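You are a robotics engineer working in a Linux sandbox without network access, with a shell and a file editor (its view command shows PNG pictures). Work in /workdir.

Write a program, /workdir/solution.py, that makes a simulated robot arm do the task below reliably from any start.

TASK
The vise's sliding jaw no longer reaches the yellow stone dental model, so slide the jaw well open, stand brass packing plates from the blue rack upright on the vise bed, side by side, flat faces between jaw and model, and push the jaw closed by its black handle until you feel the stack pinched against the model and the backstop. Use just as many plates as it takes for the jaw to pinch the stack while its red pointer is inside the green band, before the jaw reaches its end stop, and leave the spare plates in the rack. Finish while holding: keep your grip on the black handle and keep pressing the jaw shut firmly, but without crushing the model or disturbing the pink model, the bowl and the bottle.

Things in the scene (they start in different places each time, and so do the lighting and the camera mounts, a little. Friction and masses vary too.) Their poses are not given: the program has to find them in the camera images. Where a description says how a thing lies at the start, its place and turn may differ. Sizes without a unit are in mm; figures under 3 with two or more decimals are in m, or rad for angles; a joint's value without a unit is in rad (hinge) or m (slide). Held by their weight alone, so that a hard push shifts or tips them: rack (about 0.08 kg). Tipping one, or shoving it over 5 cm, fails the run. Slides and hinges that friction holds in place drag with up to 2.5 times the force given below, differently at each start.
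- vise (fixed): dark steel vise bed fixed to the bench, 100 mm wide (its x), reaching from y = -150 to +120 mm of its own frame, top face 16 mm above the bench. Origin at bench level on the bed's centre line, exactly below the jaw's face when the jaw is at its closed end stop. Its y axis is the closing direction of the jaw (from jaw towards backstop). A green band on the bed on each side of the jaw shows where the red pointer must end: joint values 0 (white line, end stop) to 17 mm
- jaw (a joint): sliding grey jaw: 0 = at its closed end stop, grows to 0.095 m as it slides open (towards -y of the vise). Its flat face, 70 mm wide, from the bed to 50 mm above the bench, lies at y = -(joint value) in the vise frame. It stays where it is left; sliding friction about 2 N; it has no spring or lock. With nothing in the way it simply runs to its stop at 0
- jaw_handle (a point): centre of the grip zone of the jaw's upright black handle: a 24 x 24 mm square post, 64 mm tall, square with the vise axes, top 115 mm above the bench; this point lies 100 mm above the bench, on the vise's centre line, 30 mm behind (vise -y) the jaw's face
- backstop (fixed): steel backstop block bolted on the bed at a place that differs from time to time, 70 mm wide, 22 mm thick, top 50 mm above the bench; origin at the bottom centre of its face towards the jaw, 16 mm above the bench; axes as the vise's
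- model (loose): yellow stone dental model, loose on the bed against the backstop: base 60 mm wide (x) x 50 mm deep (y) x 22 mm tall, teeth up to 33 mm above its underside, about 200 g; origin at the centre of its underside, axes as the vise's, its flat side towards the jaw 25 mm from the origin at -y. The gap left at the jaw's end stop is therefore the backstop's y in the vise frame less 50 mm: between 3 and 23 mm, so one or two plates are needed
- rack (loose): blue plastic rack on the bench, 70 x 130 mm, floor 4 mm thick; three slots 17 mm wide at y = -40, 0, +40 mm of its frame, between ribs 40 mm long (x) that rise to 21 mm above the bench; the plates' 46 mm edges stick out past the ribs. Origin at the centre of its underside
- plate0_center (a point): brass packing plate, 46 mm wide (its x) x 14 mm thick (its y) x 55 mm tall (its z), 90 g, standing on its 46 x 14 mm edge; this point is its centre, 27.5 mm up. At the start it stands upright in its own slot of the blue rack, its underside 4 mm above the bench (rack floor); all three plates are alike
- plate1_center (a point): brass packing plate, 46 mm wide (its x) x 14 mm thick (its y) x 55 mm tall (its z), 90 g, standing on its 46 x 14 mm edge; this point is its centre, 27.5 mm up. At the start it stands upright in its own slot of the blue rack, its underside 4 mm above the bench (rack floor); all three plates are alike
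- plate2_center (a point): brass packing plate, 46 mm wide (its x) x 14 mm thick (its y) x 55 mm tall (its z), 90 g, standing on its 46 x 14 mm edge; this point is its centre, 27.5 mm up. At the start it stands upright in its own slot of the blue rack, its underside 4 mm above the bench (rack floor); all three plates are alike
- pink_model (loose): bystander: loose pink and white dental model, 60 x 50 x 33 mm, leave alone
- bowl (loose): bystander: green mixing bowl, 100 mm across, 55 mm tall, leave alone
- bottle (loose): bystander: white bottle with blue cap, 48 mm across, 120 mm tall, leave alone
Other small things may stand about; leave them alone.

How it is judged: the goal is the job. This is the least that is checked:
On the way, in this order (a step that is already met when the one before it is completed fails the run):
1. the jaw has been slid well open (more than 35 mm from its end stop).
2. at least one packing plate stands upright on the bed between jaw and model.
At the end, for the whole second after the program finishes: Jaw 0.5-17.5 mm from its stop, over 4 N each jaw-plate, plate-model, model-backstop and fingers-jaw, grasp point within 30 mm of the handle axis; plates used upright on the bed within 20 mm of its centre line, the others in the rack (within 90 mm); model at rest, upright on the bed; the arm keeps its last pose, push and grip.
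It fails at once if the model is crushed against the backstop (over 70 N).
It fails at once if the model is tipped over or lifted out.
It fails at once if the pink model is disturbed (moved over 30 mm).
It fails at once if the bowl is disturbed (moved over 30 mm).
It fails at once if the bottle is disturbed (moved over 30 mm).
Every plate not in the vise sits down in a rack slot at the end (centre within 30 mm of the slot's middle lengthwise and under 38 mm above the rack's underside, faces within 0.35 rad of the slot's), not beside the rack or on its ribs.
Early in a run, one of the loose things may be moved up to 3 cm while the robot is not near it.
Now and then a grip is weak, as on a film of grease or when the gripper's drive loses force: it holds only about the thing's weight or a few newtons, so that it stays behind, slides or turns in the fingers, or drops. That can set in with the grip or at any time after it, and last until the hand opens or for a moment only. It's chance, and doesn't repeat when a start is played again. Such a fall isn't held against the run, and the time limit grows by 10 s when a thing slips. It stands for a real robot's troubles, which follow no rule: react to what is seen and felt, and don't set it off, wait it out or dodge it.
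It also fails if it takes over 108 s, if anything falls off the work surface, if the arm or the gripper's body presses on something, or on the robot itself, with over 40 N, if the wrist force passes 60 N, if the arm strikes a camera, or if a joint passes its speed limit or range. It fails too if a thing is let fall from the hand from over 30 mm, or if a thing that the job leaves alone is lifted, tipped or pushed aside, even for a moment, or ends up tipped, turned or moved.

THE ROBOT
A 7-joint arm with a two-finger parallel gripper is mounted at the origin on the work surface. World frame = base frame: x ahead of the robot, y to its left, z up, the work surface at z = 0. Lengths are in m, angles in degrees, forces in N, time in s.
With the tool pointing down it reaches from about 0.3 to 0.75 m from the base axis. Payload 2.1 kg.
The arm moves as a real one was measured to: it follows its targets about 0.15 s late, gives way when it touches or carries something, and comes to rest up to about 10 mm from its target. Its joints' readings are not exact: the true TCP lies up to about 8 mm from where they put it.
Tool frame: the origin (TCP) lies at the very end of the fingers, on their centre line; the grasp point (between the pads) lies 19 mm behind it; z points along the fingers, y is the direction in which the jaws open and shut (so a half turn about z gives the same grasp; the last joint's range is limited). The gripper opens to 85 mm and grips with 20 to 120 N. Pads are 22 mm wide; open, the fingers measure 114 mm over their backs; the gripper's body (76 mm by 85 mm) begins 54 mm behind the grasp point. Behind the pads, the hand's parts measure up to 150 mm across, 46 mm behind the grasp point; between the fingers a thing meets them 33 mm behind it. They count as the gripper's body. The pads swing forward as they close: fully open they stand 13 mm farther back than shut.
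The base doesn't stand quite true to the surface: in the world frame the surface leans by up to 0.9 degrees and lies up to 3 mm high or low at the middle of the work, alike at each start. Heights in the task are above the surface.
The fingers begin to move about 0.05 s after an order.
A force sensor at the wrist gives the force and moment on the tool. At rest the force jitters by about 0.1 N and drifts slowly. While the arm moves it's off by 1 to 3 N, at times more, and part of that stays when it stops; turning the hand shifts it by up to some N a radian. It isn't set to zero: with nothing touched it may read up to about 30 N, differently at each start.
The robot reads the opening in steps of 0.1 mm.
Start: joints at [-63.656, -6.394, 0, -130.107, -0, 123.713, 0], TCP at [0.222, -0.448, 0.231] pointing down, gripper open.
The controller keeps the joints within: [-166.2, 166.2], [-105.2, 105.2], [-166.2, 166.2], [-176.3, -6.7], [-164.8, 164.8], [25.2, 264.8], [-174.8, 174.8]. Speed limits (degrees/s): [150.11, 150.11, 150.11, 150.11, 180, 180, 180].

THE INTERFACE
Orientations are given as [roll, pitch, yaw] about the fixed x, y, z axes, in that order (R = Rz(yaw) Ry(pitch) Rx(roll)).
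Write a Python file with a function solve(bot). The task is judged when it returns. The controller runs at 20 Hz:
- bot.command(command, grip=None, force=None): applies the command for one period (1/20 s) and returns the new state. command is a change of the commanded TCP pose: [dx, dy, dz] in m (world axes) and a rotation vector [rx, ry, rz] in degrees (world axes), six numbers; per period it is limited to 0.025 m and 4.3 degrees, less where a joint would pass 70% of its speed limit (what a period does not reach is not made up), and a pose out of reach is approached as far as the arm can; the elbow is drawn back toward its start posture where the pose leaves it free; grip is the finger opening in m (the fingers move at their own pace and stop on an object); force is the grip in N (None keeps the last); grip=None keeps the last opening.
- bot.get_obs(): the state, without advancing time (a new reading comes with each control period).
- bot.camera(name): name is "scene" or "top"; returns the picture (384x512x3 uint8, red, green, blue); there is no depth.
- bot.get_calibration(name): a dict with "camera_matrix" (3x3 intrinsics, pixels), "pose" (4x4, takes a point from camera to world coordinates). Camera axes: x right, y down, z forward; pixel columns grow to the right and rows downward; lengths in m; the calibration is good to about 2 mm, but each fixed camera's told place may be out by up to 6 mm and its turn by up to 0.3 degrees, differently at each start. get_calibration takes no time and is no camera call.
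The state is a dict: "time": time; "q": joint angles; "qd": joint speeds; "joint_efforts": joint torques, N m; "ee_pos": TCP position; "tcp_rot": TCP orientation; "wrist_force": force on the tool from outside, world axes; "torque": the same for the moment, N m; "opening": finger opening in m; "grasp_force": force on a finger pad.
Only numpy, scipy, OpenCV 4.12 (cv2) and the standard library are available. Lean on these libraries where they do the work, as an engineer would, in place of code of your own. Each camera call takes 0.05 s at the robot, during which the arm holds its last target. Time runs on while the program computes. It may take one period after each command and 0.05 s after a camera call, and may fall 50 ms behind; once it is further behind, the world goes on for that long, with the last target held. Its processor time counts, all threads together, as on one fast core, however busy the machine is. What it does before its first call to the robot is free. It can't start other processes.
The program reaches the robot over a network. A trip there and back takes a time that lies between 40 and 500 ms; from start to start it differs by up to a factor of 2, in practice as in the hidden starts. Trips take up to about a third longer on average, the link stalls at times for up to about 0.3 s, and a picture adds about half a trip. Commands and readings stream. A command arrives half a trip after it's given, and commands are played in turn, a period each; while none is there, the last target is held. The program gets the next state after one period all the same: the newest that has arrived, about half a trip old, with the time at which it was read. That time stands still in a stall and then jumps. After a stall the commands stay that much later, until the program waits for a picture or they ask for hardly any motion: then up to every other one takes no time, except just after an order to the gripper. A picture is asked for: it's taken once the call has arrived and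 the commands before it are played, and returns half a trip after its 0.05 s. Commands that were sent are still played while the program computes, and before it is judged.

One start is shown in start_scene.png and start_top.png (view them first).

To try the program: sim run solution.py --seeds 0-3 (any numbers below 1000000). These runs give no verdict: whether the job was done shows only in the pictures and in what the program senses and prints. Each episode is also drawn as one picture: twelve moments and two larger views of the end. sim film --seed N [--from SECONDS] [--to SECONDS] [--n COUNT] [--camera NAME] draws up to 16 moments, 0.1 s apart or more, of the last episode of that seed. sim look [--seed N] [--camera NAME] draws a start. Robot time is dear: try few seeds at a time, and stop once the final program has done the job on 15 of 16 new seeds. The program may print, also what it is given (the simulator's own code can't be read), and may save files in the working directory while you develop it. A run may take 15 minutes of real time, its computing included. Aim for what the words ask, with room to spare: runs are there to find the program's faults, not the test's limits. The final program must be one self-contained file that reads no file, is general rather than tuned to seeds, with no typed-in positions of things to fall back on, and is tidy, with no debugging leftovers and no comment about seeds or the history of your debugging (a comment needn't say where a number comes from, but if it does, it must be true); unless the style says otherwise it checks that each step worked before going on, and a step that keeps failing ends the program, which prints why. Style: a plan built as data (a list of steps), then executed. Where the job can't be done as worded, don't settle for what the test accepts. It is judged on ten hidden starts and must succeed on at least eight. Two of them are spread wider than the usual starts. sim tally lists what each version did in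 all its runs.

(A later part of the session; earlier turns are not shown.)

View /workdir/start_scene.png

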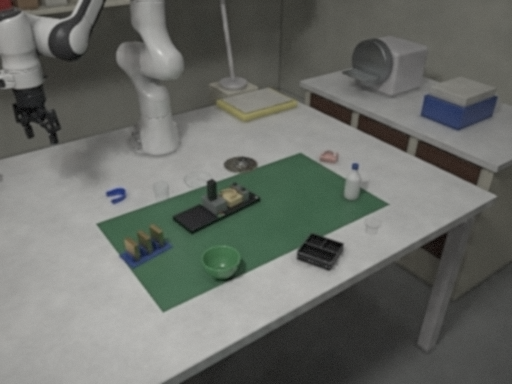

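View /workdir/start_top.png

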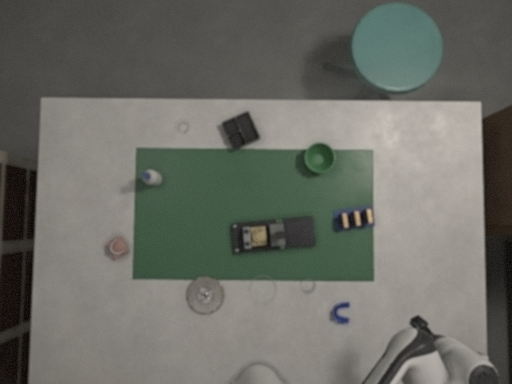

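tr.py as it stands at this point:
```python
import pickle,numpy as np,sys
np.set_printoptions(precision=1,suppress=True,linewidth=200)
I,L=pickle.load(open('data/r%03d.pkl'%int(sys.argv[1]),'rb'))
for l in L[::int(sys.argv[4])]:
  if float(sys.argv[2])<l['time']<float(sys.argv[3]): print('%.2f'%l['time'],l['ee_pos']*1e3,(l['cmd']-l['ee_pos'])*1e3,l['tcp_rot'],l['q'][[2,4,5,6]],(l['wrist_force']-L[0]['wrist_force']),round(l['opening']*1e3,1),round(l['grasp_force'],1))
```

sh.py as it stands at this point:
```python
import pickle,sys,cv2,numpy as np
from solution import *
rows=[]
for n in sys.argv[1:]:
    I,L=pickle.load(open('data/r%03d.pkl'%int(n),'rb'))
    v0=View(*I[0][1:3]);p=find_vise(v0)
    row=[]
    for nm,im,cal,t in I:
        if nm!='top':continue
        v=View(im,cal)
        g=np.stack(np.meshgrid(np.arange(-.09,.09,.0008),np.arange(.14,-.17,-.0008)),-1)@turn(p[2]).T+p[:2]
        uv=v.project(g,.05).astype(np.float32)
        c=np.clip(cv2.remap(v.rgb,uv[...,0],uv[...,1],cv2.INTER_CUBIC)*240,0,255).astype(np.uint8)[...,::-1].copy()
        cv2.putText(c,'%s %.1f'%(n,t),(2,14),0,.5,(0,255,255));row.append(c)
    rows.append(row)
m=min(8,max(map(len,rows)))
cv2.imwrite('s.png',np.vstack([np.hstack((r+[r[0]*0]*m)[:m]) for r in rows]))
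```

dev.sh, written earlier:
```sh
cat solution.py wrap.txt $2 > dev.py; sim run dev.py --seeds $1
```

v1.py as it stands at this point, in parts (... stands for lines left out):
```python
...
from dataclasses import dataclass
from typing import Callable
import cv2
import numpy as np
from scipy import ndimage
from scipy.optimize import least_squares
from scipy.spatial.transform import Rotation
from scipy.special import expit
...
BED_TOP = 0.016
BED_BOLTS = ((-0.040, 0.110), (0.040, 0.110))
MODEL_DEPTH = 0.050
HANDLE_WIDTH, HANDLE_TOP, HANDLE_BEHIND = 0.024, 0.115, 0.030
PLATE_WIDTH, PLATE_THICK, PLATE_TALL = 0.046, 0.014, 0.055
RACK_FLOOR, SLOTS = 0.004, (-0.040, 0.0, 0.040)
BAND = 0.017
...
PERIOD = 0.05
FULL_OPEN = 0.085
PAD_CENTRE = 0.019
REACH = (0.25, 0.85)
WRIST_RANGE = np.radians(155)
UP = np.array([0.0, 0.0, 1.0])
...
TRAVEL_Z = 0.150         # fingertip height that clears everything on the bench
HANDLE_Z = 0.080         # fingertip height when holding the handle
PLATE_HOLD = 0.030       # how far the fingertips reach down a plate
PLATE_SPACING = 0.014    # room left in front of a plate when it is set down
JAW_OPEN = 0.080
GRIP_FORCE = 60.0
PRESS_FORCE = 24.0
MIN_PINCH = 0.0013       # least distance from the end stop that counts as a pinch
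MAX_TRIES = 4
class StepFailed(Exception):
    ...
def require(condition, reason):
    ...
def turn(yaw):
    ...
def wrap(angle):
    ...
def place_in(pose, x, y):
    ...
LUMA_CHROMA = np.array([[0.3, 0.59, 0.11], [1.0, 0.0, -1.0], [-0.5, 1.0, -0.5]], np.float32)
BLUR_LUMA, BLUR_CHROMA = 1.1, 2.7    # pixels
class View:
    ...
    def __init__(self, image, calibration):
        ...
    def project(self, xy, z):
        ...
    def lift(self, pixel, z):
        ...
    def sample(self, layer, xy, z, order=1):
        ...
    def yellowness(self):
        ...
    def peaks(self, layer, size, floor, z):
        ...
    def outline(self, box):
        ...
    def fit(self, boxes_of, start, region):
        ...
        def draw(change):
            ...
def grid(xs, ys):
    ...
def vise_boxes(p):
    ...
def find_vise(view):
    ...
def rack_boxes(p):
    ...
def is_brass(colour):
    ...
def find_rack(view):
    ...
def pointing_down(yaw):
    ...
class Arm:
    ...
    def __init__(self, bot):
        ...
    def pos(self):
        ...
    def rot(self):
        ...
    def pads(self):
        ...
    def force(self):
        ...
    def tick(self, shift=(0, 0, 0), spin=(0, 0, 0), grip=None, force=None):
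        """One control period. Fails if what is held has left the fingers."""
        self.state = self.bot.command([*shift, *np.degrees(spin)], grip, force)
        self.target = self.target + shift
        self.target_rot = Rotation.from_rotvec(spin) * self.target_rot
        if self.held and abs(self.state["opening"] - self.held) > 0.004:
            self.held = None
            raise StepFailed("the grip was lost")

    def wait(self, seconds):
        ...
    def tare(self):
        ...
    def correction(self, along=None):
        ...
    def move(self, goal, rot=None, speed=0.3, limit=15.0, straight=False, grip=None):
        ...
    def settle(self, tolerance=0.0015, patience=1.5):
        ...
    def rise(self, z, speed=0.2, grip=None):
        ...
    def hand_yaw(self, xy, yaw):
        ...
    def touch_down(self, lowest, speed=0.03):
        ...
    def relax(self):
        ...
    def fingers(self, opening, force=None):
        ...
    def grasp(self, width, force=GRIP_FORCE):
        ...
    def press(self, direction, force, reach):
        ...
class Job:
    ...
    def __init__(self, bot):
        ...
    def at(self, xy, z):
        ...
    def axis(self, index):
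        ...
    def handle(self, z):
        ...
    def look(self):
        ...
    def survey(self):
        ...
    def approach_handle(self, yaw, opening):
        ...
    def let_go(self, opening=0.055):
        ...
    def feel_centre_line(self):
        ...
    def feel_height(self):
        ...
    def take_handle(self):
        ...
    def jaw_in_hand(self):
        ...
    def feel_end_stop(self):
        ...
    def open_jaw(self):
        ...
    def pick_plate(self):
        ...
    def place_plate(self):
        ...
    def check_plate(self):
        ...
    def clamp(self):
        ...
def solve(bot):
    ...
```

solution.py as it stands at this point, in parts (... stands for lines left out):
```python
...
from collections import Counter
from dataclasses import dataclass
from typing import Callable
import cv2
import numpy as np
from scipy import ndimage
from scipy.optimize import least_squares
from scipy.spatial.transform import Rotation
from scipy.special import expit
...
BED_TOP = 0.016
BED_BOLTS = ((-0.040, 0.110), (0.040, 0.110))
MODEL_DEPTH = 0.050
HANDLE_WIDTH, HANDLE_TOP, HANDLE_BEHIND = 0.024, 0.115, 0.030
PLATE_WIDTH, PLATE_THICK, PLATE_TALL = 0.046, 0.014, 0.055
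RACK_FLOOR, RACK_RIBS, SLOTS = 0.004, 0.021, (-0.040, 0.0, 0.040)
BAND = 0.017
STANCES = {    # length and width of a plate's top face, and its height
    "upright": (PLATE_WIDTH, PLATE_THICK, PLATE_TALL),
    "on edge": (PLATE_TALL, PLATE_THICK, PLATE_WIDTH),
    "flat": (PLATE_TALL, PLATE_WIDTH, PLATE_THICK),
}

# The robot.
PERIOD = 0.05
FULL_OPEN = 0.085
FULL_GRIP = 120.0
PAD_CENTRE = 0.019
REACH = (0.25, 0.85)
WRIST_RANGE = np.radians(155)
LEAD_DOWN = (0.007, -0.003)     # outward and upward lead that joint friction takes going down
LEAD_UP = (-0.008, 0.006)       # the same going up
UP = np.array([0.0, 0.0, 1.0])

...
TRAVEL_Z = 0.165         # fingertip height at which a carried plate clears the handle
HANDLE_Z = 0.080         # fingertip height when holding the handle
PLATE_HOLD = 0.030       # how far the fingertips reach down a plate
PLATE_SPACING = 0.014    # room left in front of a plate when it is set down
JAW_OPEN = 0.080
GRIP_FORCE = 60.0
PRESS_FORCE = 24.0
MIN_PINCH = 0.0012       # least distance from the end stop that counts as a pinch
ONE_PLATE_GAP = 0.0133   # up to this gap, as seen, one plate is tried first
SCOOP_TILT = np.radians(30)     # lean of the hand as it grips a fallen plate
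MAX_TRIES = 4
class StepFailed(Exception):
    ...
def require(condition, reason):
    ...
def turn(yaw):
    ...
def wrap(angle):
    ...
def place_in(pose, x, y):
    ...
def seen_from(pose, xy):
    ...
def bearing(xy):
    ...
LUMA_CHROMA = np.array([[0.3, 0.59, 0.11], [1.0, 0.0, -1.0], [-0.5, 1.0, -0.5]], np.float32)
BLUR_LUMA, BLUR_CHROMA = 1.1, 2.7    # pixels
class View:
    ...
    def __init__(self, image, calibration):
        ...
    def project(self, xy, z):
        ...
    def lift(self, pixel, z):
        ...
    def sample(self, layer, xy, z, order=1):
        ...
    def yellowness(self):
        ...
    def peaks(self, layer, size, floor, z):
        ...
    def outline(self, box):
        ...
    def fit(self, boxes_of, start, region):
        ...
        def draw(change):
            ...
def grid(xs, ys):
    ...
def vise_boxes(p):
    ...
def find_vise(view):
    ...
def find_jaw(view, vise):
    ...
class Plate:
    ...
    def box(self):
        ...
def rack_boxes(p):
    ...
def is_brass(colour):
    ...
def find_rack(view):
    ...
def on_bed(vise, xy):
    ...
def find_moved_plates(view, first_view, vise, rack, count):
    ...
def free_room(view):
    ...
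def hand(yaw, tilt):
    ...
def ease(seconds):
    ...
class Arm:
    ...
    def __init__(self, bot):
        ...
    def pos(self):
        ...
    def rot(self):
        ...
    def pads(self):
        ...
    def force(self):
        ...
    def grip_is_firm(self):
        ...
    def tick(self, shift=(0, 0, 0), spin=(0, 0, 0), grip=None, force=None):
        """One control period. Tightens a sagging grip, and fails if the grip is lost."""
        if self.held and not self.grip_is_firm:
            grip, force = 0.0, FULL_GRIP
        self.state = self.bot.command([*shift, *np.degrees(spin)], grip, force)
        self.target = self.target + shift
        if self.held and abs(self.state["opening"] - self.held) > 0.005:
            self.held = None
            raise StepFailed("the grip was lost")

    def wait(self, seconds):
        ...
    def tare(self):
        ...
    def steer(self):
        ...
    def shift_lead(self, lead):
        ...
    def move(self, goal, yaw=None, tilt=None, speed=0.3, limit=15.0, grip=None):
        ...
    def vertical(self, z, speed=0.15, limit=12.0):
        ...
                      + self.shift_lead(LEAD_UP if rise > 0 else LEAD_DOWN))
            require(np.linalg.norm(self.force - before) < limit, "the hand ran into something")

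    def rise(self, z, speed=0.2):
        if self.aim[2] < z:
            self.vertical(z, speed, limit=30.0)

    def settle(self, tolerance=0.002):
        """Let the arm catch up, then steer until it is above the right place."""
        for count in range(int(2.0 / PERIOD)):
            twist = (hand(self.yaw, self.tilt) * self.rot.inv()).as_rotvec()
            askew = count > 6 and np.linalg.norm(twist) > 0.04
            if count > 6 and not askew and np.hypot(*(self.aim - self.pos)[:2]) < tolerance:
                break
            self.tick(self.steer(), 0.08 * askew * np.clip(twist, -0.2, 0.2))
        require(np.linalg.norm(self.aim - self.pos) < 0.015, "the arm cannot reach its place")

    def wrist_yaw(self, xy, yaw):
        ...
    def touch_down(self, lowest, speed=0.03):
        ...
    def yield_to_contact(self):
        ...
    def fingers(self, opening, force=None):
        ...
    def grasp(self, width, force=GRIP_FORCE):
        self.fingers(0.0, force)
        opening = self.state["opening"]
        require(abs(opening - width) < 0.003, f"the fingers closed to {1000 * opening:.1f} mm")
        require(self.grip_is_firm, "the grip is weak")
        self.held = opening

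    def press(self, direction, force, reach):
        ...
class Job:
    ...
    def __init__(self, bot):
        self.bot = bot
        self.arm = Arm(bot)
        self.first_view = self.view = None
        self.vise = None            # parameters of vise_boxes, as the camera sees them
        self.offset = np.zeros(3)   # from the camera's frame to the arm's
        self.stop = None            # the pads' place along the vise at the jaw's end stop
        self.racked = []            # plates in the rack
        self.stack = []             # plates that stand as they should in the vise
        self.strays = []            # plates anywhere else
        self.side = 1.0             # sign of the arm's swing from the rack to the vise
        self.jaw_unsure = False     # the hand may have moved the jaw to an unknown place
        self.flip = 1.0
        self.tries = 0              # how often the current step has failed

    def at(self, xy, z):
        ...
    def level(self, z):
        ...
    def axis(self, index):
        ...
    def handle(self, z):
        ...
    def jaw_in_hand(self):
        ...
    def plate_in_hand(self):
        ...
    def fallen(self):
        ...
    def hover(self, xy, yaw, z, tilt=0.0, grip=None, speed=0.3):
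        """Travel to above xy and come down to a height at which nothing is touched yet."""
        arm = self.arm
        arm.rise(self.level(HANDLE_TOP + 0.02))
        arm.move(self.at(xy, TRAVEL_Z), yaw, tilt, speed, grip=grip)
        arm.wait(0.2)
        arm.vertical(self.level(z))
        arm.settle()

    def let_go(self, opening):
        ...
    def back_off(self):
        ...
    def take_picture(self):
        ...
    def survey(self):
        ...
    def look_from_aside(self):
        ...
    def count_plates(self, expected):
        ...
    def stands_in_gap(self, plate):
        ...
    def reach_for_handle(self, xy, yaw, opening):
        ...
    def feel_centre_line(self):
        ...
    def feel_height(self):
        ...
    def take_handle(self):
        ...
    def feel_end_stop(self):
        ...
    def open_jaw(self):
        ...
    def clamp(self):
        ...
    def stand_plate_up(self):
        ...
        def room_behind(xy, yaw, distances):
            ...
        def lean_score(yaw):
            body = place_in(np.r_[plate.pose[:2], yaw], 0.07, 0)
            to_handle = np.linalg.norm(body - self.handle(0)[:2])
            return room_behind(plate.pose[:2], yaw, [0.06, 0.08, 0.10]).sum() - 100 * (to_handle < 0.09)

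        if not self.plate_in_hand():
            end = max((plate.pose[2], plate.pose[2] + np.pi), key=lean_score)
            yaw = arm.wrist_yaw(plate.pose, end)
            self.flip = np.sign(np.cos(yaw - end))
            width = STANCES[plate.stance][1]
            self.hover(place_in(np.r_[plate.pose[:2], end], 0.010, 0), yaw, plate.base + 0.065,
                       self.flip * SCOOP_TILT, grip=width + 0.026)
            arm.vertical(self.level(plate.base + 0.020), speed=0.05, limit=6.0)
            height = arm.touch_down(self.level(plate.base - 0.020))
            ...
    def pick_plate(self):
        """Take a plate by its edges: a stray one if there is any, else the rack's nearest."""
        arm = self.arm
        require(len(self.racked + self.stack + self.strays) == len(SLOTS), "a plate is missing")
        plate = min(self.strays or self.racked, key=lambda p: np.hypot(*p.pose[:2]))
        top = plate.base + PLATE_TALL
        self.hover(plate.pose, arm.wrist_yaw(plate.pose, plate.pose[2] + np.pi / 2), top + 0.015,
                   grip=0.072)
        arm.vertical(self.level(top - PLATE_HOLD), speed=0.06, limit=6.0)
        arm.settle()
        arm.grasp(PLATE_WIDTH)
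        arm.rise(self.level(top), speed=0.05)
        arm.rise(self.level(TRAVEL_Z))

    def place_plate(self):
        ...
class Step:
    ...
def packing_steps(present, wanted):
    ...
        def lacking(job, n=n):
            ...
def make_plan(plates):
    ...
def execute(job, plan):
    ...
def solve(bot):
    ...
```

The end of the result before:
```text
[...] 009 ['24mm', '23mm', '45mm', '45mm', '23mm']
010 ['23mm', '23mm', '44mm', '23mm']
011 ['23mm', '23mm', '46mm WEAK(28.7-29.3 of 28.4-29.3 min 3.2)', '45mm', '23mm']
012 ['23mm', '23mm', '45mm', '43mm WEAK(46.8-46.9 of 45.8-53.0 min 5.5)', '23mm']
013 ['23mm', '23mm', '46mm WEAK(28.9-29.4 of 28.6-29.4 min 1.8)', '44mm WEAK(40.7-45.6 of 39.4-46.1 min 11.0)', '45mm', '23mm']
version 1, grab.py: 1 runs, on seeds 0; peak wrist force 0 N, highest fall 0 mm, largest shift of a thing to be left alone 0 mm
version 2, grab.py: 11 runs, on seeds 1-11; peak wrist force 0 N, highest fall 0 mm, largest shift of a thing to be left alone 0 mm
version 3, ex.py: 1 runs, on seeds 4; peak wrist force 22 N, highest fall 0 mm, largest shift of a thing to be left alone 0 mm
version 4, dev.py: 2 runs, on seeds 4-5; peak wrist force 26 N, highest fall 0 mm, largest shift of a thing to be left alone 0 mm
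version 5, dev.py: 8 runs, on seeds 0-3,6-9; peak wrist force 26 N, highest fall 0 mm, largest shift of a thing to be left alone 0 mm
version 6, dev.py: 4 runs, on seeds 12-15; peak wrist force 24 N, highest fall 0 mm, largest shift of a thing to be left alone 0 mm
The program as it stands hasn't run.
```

```bash
cd /workdir; python3 - <<'E'
s=open('solution.py').read()
def rep(a,b):
    global s
    assert a in s,a
    s=s.replace(a,b)
rep('''Tightens a sagging grip, and fails if the grip is lost."""
        if self.held and not self.grip_is_firm:
            grip, force = 0.0, FULL_GRIP
''','''Fails if what is held has left the fingers."""
''')
rep("FULL_GRIP = 120.0\n","")
rep('''        self.fingers(0.0, force)
        opening = self.state["opening"]
        require(abs(opening - width) < 0.003, f"the fingers closed to {1000 * opening:.1f} mm")
        require(self.grip_is_firm, "the grip is weak")
        self.held = opening
''','''        """Close on a thing of known width; grip anew if the pads do not press properly."""
        for _ in range(3):
            self.fingers(0.0, force)
            opening = self.state["opening"]
            if self.grip_is_firm or opening < width - 0.003:
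                break
            print("weak grip, gripping again")
            self.fingers(min(opening + 0.016, FULL_OPEN))
        require(abs(opening - width) < 0.003, f"the fingers closed to {1000 * opening:.1f} mm")
        require(self.grip_is_firm, "the grip is weak")
        self.held = opening
''')
rep('''        arm.vertical(self.level(z))
        arm.settle()''','''        arm.vertical(self.level(z), speed=0.11)
        arm.settle(0.005)''')
rep("def settle(self, tolerance=0.002)","def settle(self, tolerance)")
rep('''limit=6.0)
        arm.settle()''','''limit=6.0)
        arm.settle(0.0025)''')
rep("count > 6","count > 4")
open('solution.py','w').write(s)
E
cat > drop.txt <<'E'
ST=dict(n=0)
def HOOK(L,g):
    if not L: return g
    l=L[-1]
    if ST['n']==0 and l['grasp_force']>30 and l['opening']>.04 and l['ee_pos'][2]>.15 and l['ee_pos'][1]>-.12:
        ST['n']=1;print('DROP',l['time']);return .06
    return g
E
sh dev.sh 16-17 drop.txt
```

```text
seed 16: ran (57.93 s, 1.5 s of it while the program computed)
  peaks (forces smoothed over 0.04 s; joint_speed as a share of its limit): {'wrist_N': 23.97, 'joint_speed': 0.54}
  printed:
    the gap at the end stop looks 4.0 mm wide
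       0.0 survey the bench
       7.1 feel the centre line
       10.2 feel the handle's height
       14.8 take the handle to open
       offset [8.2 8.7 7. ]
       16.7 feel the end stop
       19.5 open the jaw
       rack [ 6.462e+02 -2.554e+02 -2.154e+02 -6.000e-01 -6.000e-01 -1.000e-01] jaw 0.08161799794883777 0.078 []
       21.6 find the plates
       29.2 pick plate 1
    DROP 30.0333
    'place plate 1' failed at 30.3 s: the grip was lost
       blob [48.9 24.9] upright [0.64 0.26 0.02]
       rack [ 646.4 -255.6 -216.7   -0.8   -0.8   -7.1] jaw 0.08161799794883777 0.078 [('upright', array([ 116.3, -195.7]), -58)]
       32.9 find the plates
       40.5 pick plate 1
       placed -3.7 [ 0.2  1.1 -0.2]
       45.8 place plate 1
       blob [48.6 15.6] upright [0.77 0.39 0.02]
       rack [ 646.4 -255.6 -217.2   -0.8   -0.9   -6.9] jaw 0.08161799794883777 0.078 [('upright', array([  1.6, -13.1]), 1)]
       48.1 check plate 1
       53.1 take the handle to close
    holding 1 plate(s) pinched, the jaw 10.6 mm from its stop, with 24 N
       56.4 press the jaw shut
    log 14
seed 17: ran (75.24 s, 1.46 s of it while the program computed)
  peaks (forces smoothed over 0.04 s; joint_speed as a share of its limit): {'wrist_N': 24.23, 'joint_speed': 0.6}
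  printed:
    the gap at the end stop looks 10.2 mm wide
       0.0 survey the bench
       6.8 feel the centre line
       9.8 feel the handle's height
       14.3 take the handle to open
       offset [11.3 -5.4  6.7]
       15.8 feel the end stop
       18.6 open the jaw
       rack [ 493.8 -260.7   24.5    2.6    2.4    3.4] jaw 0.0841530067387399 0.083 []
       20.6 find the plates
       28.0 pick plate 1
    DROP 28.7833
    'place plate 1' failed at 29.0 s: the grip was lost
       blob [55.  45.7] flat [0.65 0.31 0.01]
       rack [ 4.938e+02 -2.600e+02  3.590e+01  2.400e+00  1.200e+00  3.000e-01] jaw 0.0841530067387399 0.083 [('flat', array([-154. , -216.8]), 64)]
       31.1 find the plates
       scoop -0.002278073532016235
       patch [0.45190587 0.08591325] 100.76422398590155 [22.209848 24.489943 27.991104 25.78683 ]
       stood 0.0407995170500404
       blob [46.  13.9] upright [ 0.83  0.46 -0.04]
       rack [ 4.938e+02 -2.600e+02  3.300e+01  2.500e+00  1.100e+00  1.000e-01] jaw 0.0841530067387399 0.083 [('upright', array([-134.1,  -59.3]), 10)]
       51.9 stand a fallen plate up
       58.1 pick plate 1
       placed -3.8 [ 1.3  0.6 -1.9]
       62.6 place plate 1
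       blob [47.  13.8] upright [0.9  0.48 0.01]
       rack [ 4.938e+02 -2.600e+02  3.390e+01  2.500e+00  1.200e+00  4.000e-01] jaw 0.0841530067387399 0.082 [('upright', array([  0.5, -11.5]), 0)]
       64.7 check plate 1
       70.3 take the handle to close
    holding 1 plate(s) pinched, the jaw 3.3 mm from its stop, with 23 N
       73.8 press the jaw shut
    log 15
seed 16 drawn, picture: /workdir/pics/film_29_16.png
seed 17 drawn, picture: /workdir/pics/film_29_17.png
2 run
```

```bash
cd /workdir; sim film --seed 17 --from 33 --to 51 --n 12; python3 pl.py 15 30 54; sim tally | tail -2; python3 -c "
import pickle,cv2,numpy as np
from solution import *
A=[]
for n,k in ((14,2),(15,2),(15,3)):
    I,L=pickle.load(open('data/r%03d.pkl'%n,'rb'));v=View(*I[k][1:3]);im=I[k][1].copy();r=free_room(v);b=im.copy();b[r==0]=(255,0,0)
    A.append(np.vstack([cv2.resize(x[130:310,150:390],None,fx=2.5,fy=2.5,interpolation=cv2.INTER_CUBIC) for x in (im,b)]))
cv2.imwrite('s.png',np.hstack(A)[...,::-1])"; ls -t pics | head -1
```

View /workdir/s.png

View /workdir/p.png

```text
picture: /workdir/pics/part_0_17.png
version 7, dev.py: 2 runs, on seeds 16-17; peak wrist force 24 N, highest fall 86 mm, largest shift of a thing to be left alone 0 mm
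The program as it stands hasn't run.
part_0_17.png
```

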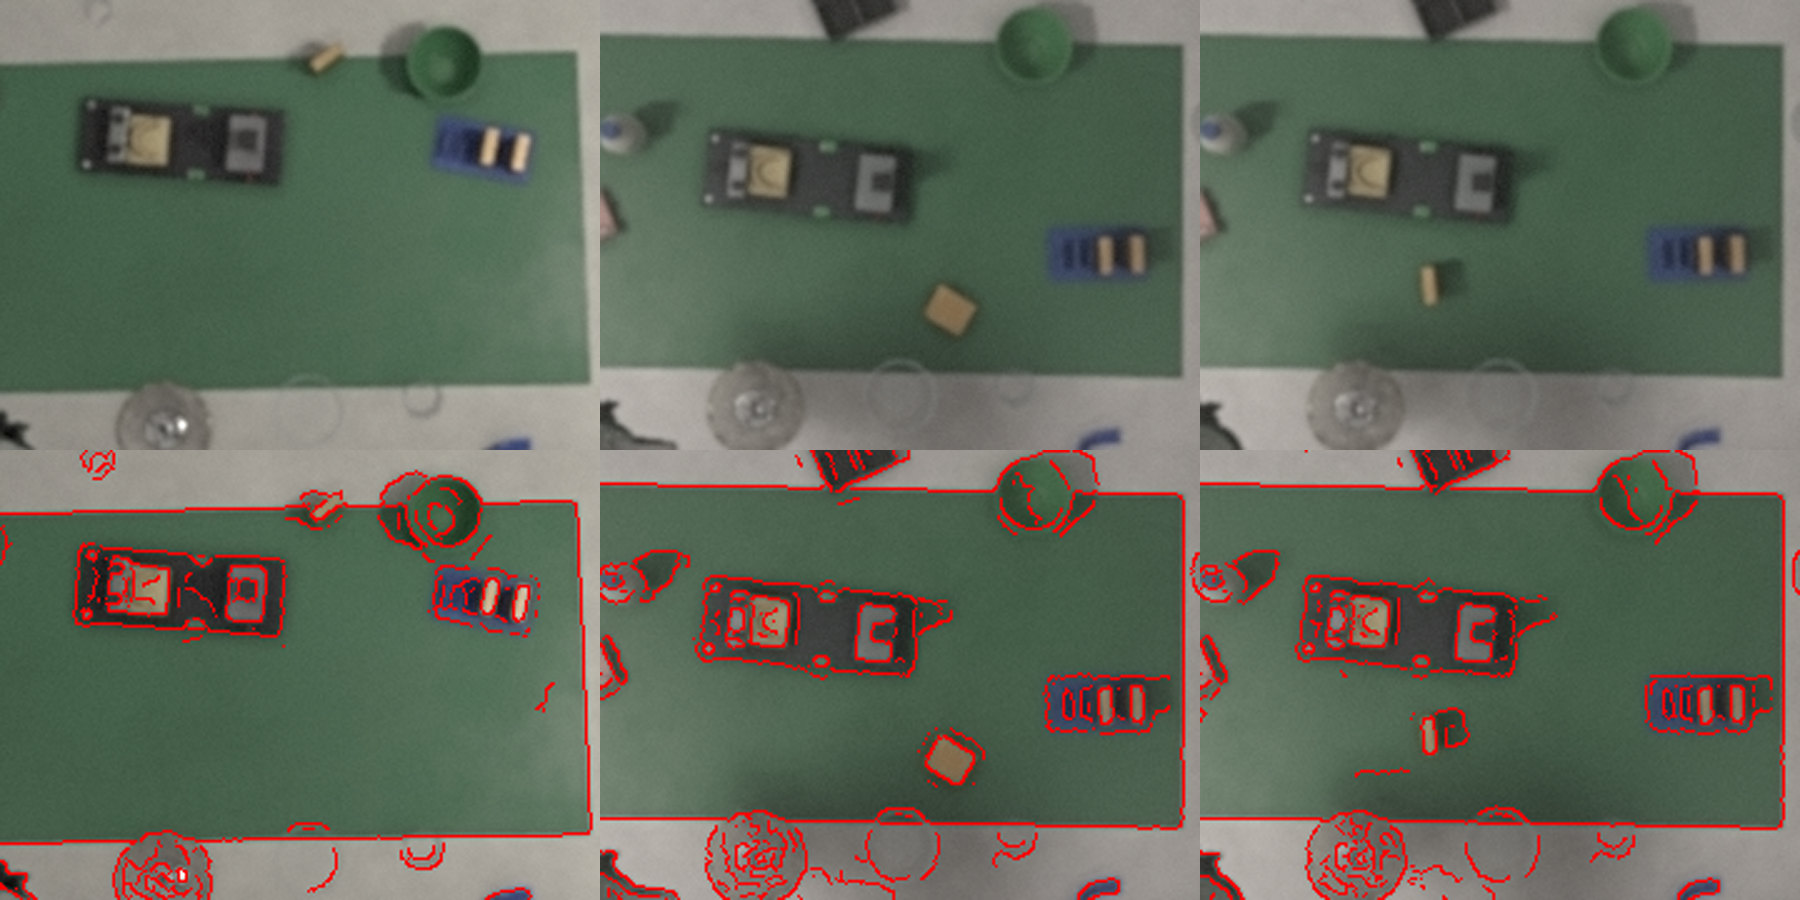

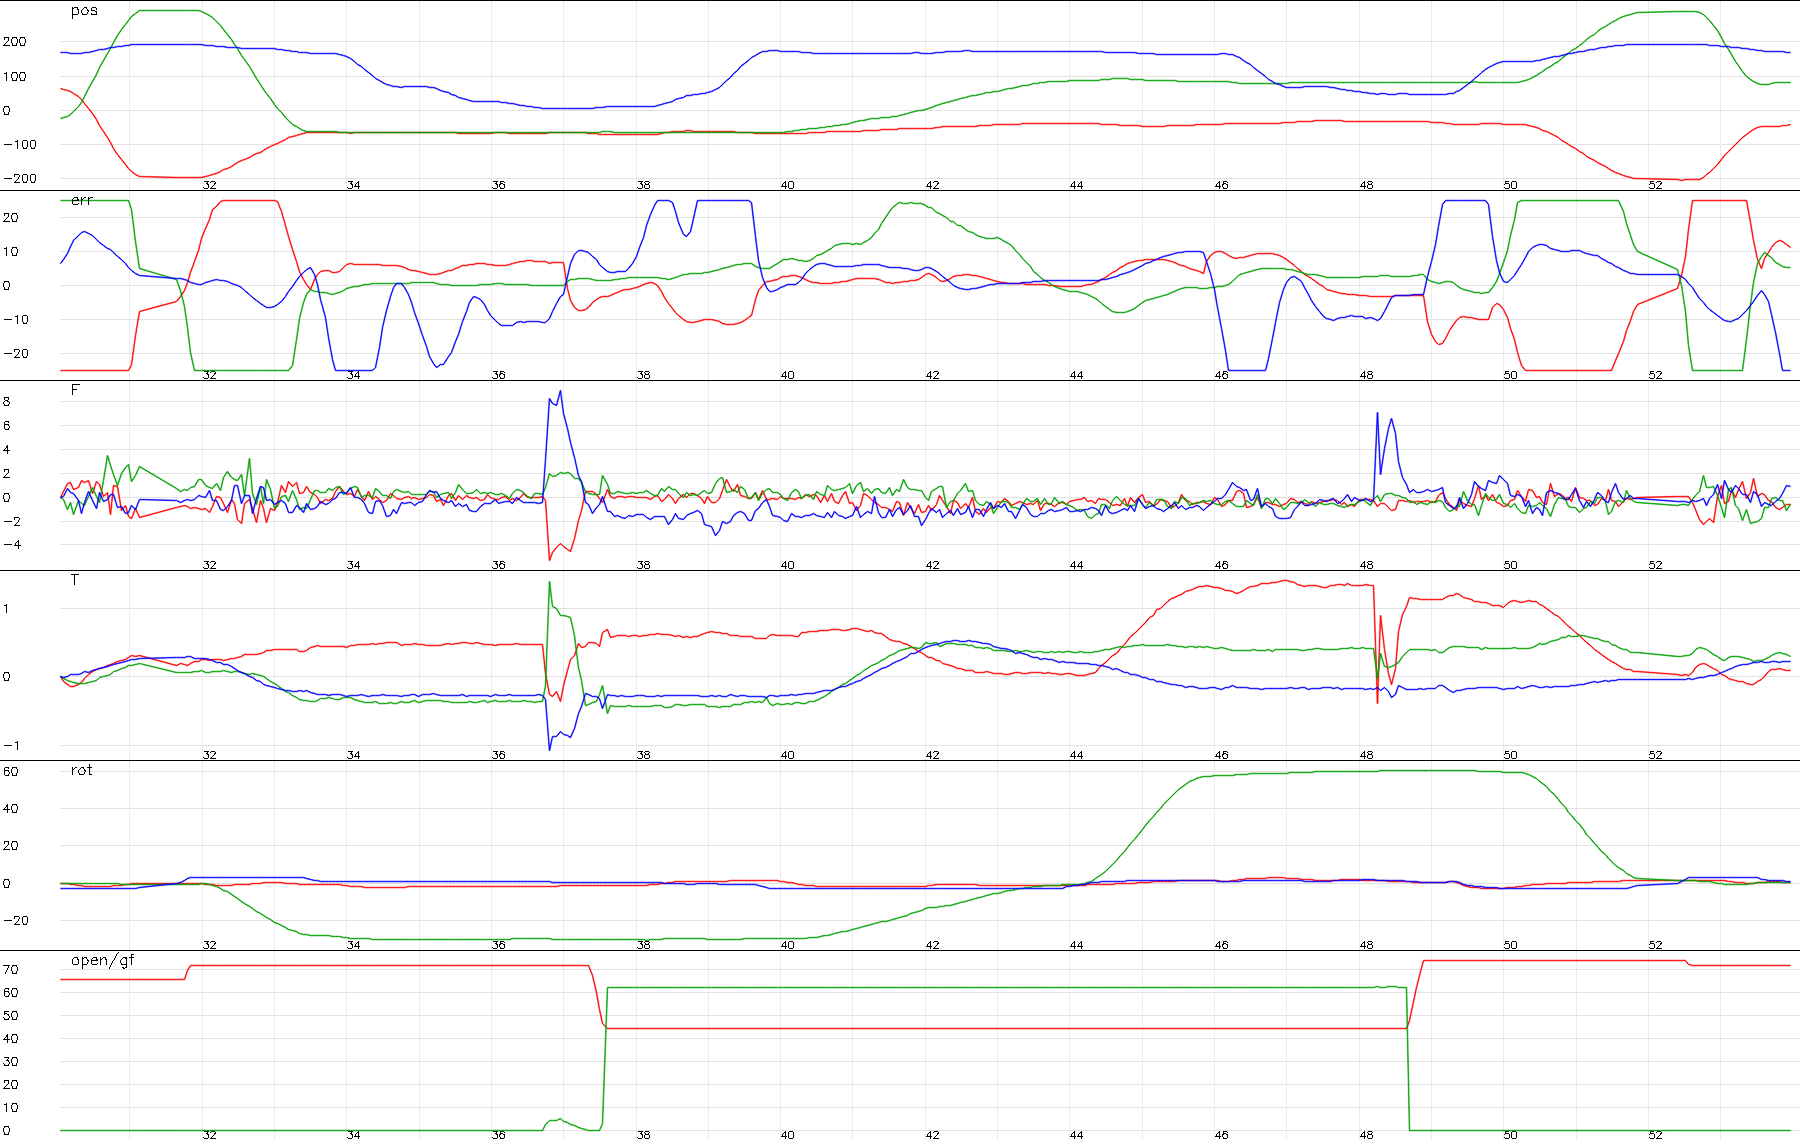

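```bash
cd /workdir; python3 - <<'E'
s=open('solution.py').read()
def rep(a,b):
    global s
    assert a in s,a
    s=s.replace(a,b)
rep('''"""Take a plate by its edges: a stray one if there is any, else the rack's nearest."""''',
'''"""Take a plate by its edges: a stray one, else the one nearest to the last pick."""''')
rep('''        plate = min(self.strays or self.racked, key=lambda p: np.hypot(*p.pose[:2]))
''','''        plate = min(self.strays or self.racked,
                    key=lambda p: np.linalg.norm(p.pose[:2] - self.last_pick))
        if not self.strays:
            self.last_pick = plate.pose[:2]
''')
rep("        self.flip = 1.0\n","        self.flip = 1.0\n        self.last_pick = np.zeros(2)\n")
open('solution.py','w').write(s)
E
mk(){ cat > $1 <<E
ST=dict(n=0)
$3
def HOOK(L,g):
    if not L: return g
    l=L[-1];p=l['ee_pos']
    if ST['n']==0 and l['grasp_force']>30 and $2:
        ST['n']=1;print('DROP',l['time']);return l['opening']+.008
    return g
E
}
mk da.txt "l['opening']>.04 and p[2]<.155 and p[1]>0"
mk db.txt "l['opening']>.04 and p[2]>.06"
mk dc.txt "l['opening']<.03 and l['time']>35 and p[1]-L[-8]['ee_pos'][1]>.005 and L[-8]['grasp_force']>30" "ONE_PLATE_GAP=0.03"
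sh dev.sh 18 da.txt; sh dev.sh 19 db.txt; sh dev.sh 6 dc.txt
```

```text
seed 18: ran (13.27 s, 0.35 s of it while the program computed)
  peaks (forces smoothed over 0.04 s; joint_speed as a share of its limit): {'wrist_N': 3.43, 'joint_speed': 0.21}
  printed:
    the gap at the end stop looks 14.6 mm wide
       0.0 survey the bench
    'feel the centre line' failed at 4.2 s: the arm cannot reach its place
    'feel the centre line' failed at 6.2 s: the arm cannot reach its place
    'feel the centre line' failed at 8.2 s: the arm cannot reach its place
    'feel the centre line' failed at 11.7 s: the arm cannot reach its place
    giving up: 'feel the centre line' failed 4 times
    log 16
seed 18 drawn, picture: /workdir/pics/film_30_18.png
1 run
seed 19: ran (71.89 s, 1.48 s of it while the program computed)
  peaks (forces smoothed over 0.04 s; joint_speed as a share of its limit): {'wrist_N': 25.1, 'joint_speed': 0.68}
  printed:
    the gap at the end stop looks 17.2 mm wide
       0.0 survey the bench
       6.6 feel the centre line
       9.6 feel the handle's height
       14.1 take the handle to open
       offset [ 2.2 -1.2  5.9]
       15.6 feel the end stop
       18.3 open the jaw
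       rack [ 427.9 -228.4 -456.4    1.    -2.6   -1.3] jaw 0.0817905855063854 0.08 []
       20.1 find the plates
    weak grip, gripping again
    DROP 28.05
    'pick plate 1' failed at 28.3 s: the grip was lost
       rack [ 4.283e+02 -2.282e+02 -4.540e+02  6.000e-01  1.320e+01  1.000e-01] jaw 0.0817905855063854 0.08 []
       32.0 find the plates
       39.4 pick plate 1
       placed -4.2 [ 1.8  1.  -0.2]
       45.1 place plate 1
       blob [47.1 14.7] upright [0.69 0.32 0.03]
       rack [ 4.283e+02 -2.279e+02 -4.614e+02  1.000e+00  7.200e+00 -4.000e-01] jaw 0.0817905855063854 0.08 [('upright', array([ 3.2, -9.4]), 0)]
       47.1 check plate 1
       54.5 pick plate 2
       placed -4.8 [ 1.5  0.8 -0.1]
       60.2 place plate 2
       blob [47.1 14.2] upright [0.7  0.33 0.02]
       blob [47.5 14.4] upright [0.71 0.32 0.03]
       rack [ 4.285e+02 -2.278e+02 -4.580e+02 -2.500e+00  1.700e+00 -4.000e-01] jaw 0.0817905855063854 0.08 [('upright', array([ 3.2, -9.3]), 0), ('upright', array([  3. , -43.5]), 0)]
       62.2 check plate 2
       67.3 take the handle to close
    holding 2 plate(s) pinched, the jaw 10.7 mm from its stop, with 23 N
       70.5 press the jaw shut
    log 17
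seed 19 drawn, picture: /workdir/pics/film_31_19.png
1 run
seed 6: ran (62.57 s, 1.57 s of it while the program computed)
  peaks (forces smoothed over 0.04 s; joint_speed as a share of its limit): {'wrist_N': 23.2, 'joint_speed': 0.43}
  printed:
    the gap at the end stop looks 15.9 mm wide
       0.0 survey the bench
       6.8 feel the centre line
       9.9 feel the handle's height
       14.4 take the handle to open
       offset [5.8 6.3 6.6]
       16.1 feel the end stop
       19.1 open the jaw
       rack [ 6.429e+02 -2.486e+02 -6.967e+02 -2.000e-01 -1.200e+00  8.000e-01] jaw 0.08116072593574432 0.079 []
       21.0 find the plates
       28.5 pick plate 1
       placed -5.2 [ 1.4 -0.5 -0. ]
       34.1 place plate 1
       blob [46.8 13. ] upright [0.58 0.29 0.02]
       rack [ 642.9 -248.5 -689.7  -11.1   -1.3    0.7] jaw 0.08116072593574432 0.079 [('upright', array([ 0.5, -8.8]), 0)]
       36.2 check plate 1
       41.8 take the handle to close
    DROP 42.3167
    'press the jaw shut' failed at 42.6 s: the grip was lost
       49.8 take the handle to close
    one plate is not enough
       52.7 press the jaw shut
       55.5 open the jaw again
       rack [ 642.9 -248.5 -688.8  -11.1   -1.3    0.8] jaw 0.08290962588833296 0.081 []
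       57.4 find the plates
    'pick plate 2' failed at 57.4 s: a plate is missing
       rack [ 643.  -248.5 -688.5  -10.9   -1.1    0.7] jaw 0.08290962588833296 0.081 []
       58.9 find the plates
    'pick plate 2' failed at 58.9 s: a plate is missing
       rack [ 6.431e+02 -2.486e+02 -6.909e+02 -1.030e+01 -1.300e+00  4.000e-01] jaw 0.08290962588833296 0.081 []
       59.8 find the plates
    'pick plate 2' failed at 59.8 s: a plate is missing
       rack [ 6.431e+02 -2.486e+02 -6.920e+02 -9.300e+00 -1.400e+00  6.000e-01] jaw 0.08290962588833296 0.08 []
       60.9 find the plates
    'pick plate 2' failed at 60.9 s: a plate is missing
    giving up: 'pick plate 2' failed 4 times
    log 18
seed 6 drawn, picture: /workdir/pics/film_32_6.png
1 run
```

```bash
cd /workdir; python3 tr.py 16 0 7 5; python3 -c "
import pickle,numpy as np
from solution import *
I,L=pickle.load(open('data/r016.pkl','rb'));print(find_vise(View(*I[0][1:3])));print(L[-1]['q'])"; python3 sh.py 18
```

View /workdir/s.png

View /workdir/pics/film_30_18.png

```text
0.60 [ 221.7 -447.8  231.3] [ 0.4  0.6 -0.1] [180.    0.  -63.7] [ -0.   -0.  123.7  -0. ] [0. 0. 0.] 85.4 0.0
0.85 [ 221.8 -447.8  231.3] [13.4 18.8 -2.5] [180.    0.  -63.7] [  0.   -0.  123.7   0. ] [-0.1 -0.1  0.1] 85.0 0.0
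1.10 [ 231.4 -438.4  227.1] [32.4 49.5 -3.5] [179.9   0.5 -61.3] [  0.7   0.  123.7  -0.9] [-0.8 -0.7  0.2] 85.0 0.0
1.35 [ 259.6 -402.6  220.2] [44.4 70.1 -3.9] [179.7   1.6 -52.3] [  2.8   0.  123.7  -4.8] [-0.1 -1.   0.2] 85.0 0.0
1.60 [ 296.6 -346.   215.4] [55.3 80.8 -7.9] [179.8   2.3 -38.4] [  5.8   0.5 124.  -11.3] [ 0.1 -0.4  0.7] 85.0 0.0
1.85 [ 342.8 -278.5  207.2] [60.9 86.1 -9.1] [-179.9    2.2  -21. ] [  9.2   1.8 125.5 -19.3] [-0.8 -1.2  1.2] 85.0 0.0
2.10 [ 391.1 -204.9  200.7] [ 64.5  85.2 -12. ] [180.    1.6  -1.7] [ 12.9   2.8 127.3 -27.9] [-1.6 -2.1  0.2] 85.0 0.0
2.30 [ 427.  -145.1  196. ] [ 76.5  92.6 -16. ] [179.5   0.9  14.2] [ 15.7   2.9 129.2 -34.9] [ 0.7 -0.6  1.7] 85.0 0.0
2.60 [477.9 -69.1 185.8] [ 65.8  73.1 -13.1] [-179.6   -0.1   33.6] [ 18.7   2.9 130.6 -44. ] [1.6 2.  0. ] 85.0 0.0
2.85 [490.7 -60.8 182.8] [ 81.5 104.8 -15.4] [-179.4   -0.2   40.1] [ 18.7   2.2 130.7 -49. ] [ 0.2 -3.7  0.2] 85.0 0.0
3.10 [530.1   7.6 178.9] [ 55.2  54.7 -13.8] [-179.9   -0.5   55.1] [ 21.   -0.6 130.7 -53.9] [1.2 0.9 0.2] 85.0 0.0
3.35 [563.4  44.6 169.4] [22.3 18.2 -4.4] [179.8  -0.9  66.7] [ 21.2  -3.4 130.7 -60. ] [ 1.1 -1.1 -0.4] 85.0 0.0
3.60 [582.6  66.5 164.9] [ 13.4  -0.6 -19.2] [179.4  -1.3  73.1] [ 20.9  -4.6 130.7 -63.7] [ 1.2 -0.3  0. ] 85.0 0.0
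3.85 [586.   64.5 164.2] [ 10.6  -0.1 -39.3] [179.3  -1.1  74.4] [ 19.2  -4.6 130.5 -65.1] [ 0.5 -1.4  0.4] 85.0 0.0
4.10 [588.1  67.6 151.3] [  7.8  -4.3 -27.3] [-179.8   -0.8   74.7] [ 17.3  -4.7 130.5 -65.1] [1.8 0.  0.6] 85.0 0.0
4.35 [587.8  65.2 124.9] [ 1.6  1.  15. ] [-178.6   -0.5   74.5] [ 15.3  -5.  132.1 -65.1] [ 1.  -1.8 -0.8] 85.0 0.0
4.60 [590.8  64.5 123. ] [-9.9  2.6 30.1] [-178.9   -0.3   74.6] [ 14.   -5.  132.4 -65.2] [ 1.1 -0.9  0.4] 85.0 0.0
4.85 [594.3  66.  130. ] [-17.1   2.   40.1] [-179.8   -0.2   74.9] [ 13.1  -5.  132.4 -65.3] [ 1.3 -1.3 -0.5] 85.0 0.0
5.10 [592.2  67.5 147.7] [-9.6 -2.5 17.7] [179.3   0.1  75.1] [ 12.3  -4.8 131.5 -65.3] [ 0.7 -0.8 -0.4] 85.0 0.0
5.35 [586.4  66.8 165.7] [-3.7 -2.3 -0.5] [179.2   0.3  75.1] [ 11.5  -4.  129.7 -65.7] [ 1.3 -1.1  0.6] 85.0 0.0
5.60 [584.2  63.1 166.3] [  5.3   1.1 -15.6] [179.3   0.5  75. ] [ 10.3  -3.8 129.5 -66. ] [ 1.2 -1.2 -0.1] 85.0 0.0
5.85 [583.7  61.3 165.5] [  6.9   3.5 -38.2] [179.4   0.5  75. ] [  9.4  -3.5 129.5 -66.4] [ 0.9 -1.   0. ] 85.0 0.0
6.10 [581.4  60.8 156. ] [ 10.2   4.6 -32. ] [-179.8    0.9   75. ] [  8.5  -3.5 129.6 -66.4] [ 0.3 -0.6  0.5] 85.0 0.0
6.35 [583.1  61.7 128.9] [3.9 1.5 5.9] [-179.1    0.8   75. ] [  7.7  -3.5 132.  -66.4] [ 0.4 -1.1 -0.7] 85.0 0.0
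6.60 [585.8  62.6 122.5] [-8.4 -2.5 26.9] [-179.3    0.8   75.1] [  7.   -3.5 132.9 -66.4] [ 1.2 -1.4  0. ] 85.0 0.0
6.85 [589.6  61.8 127.2] [-18.4  -3.   40.7] [-179.9    0.7   75.1] [  6.5  -3.4 132.9 -66.6] [ 0.8 -0.7 -1.4] 85.0 0.0
[ 0.59592668  0.10246487 -0.25330992  0.01089817  0.01563798 -0.00176631
  0.01352859]
[   4.47357473   19.02495881    0.8115456  -118.0839724    -1.32365181
  135.83321304  -69.57522999]
```

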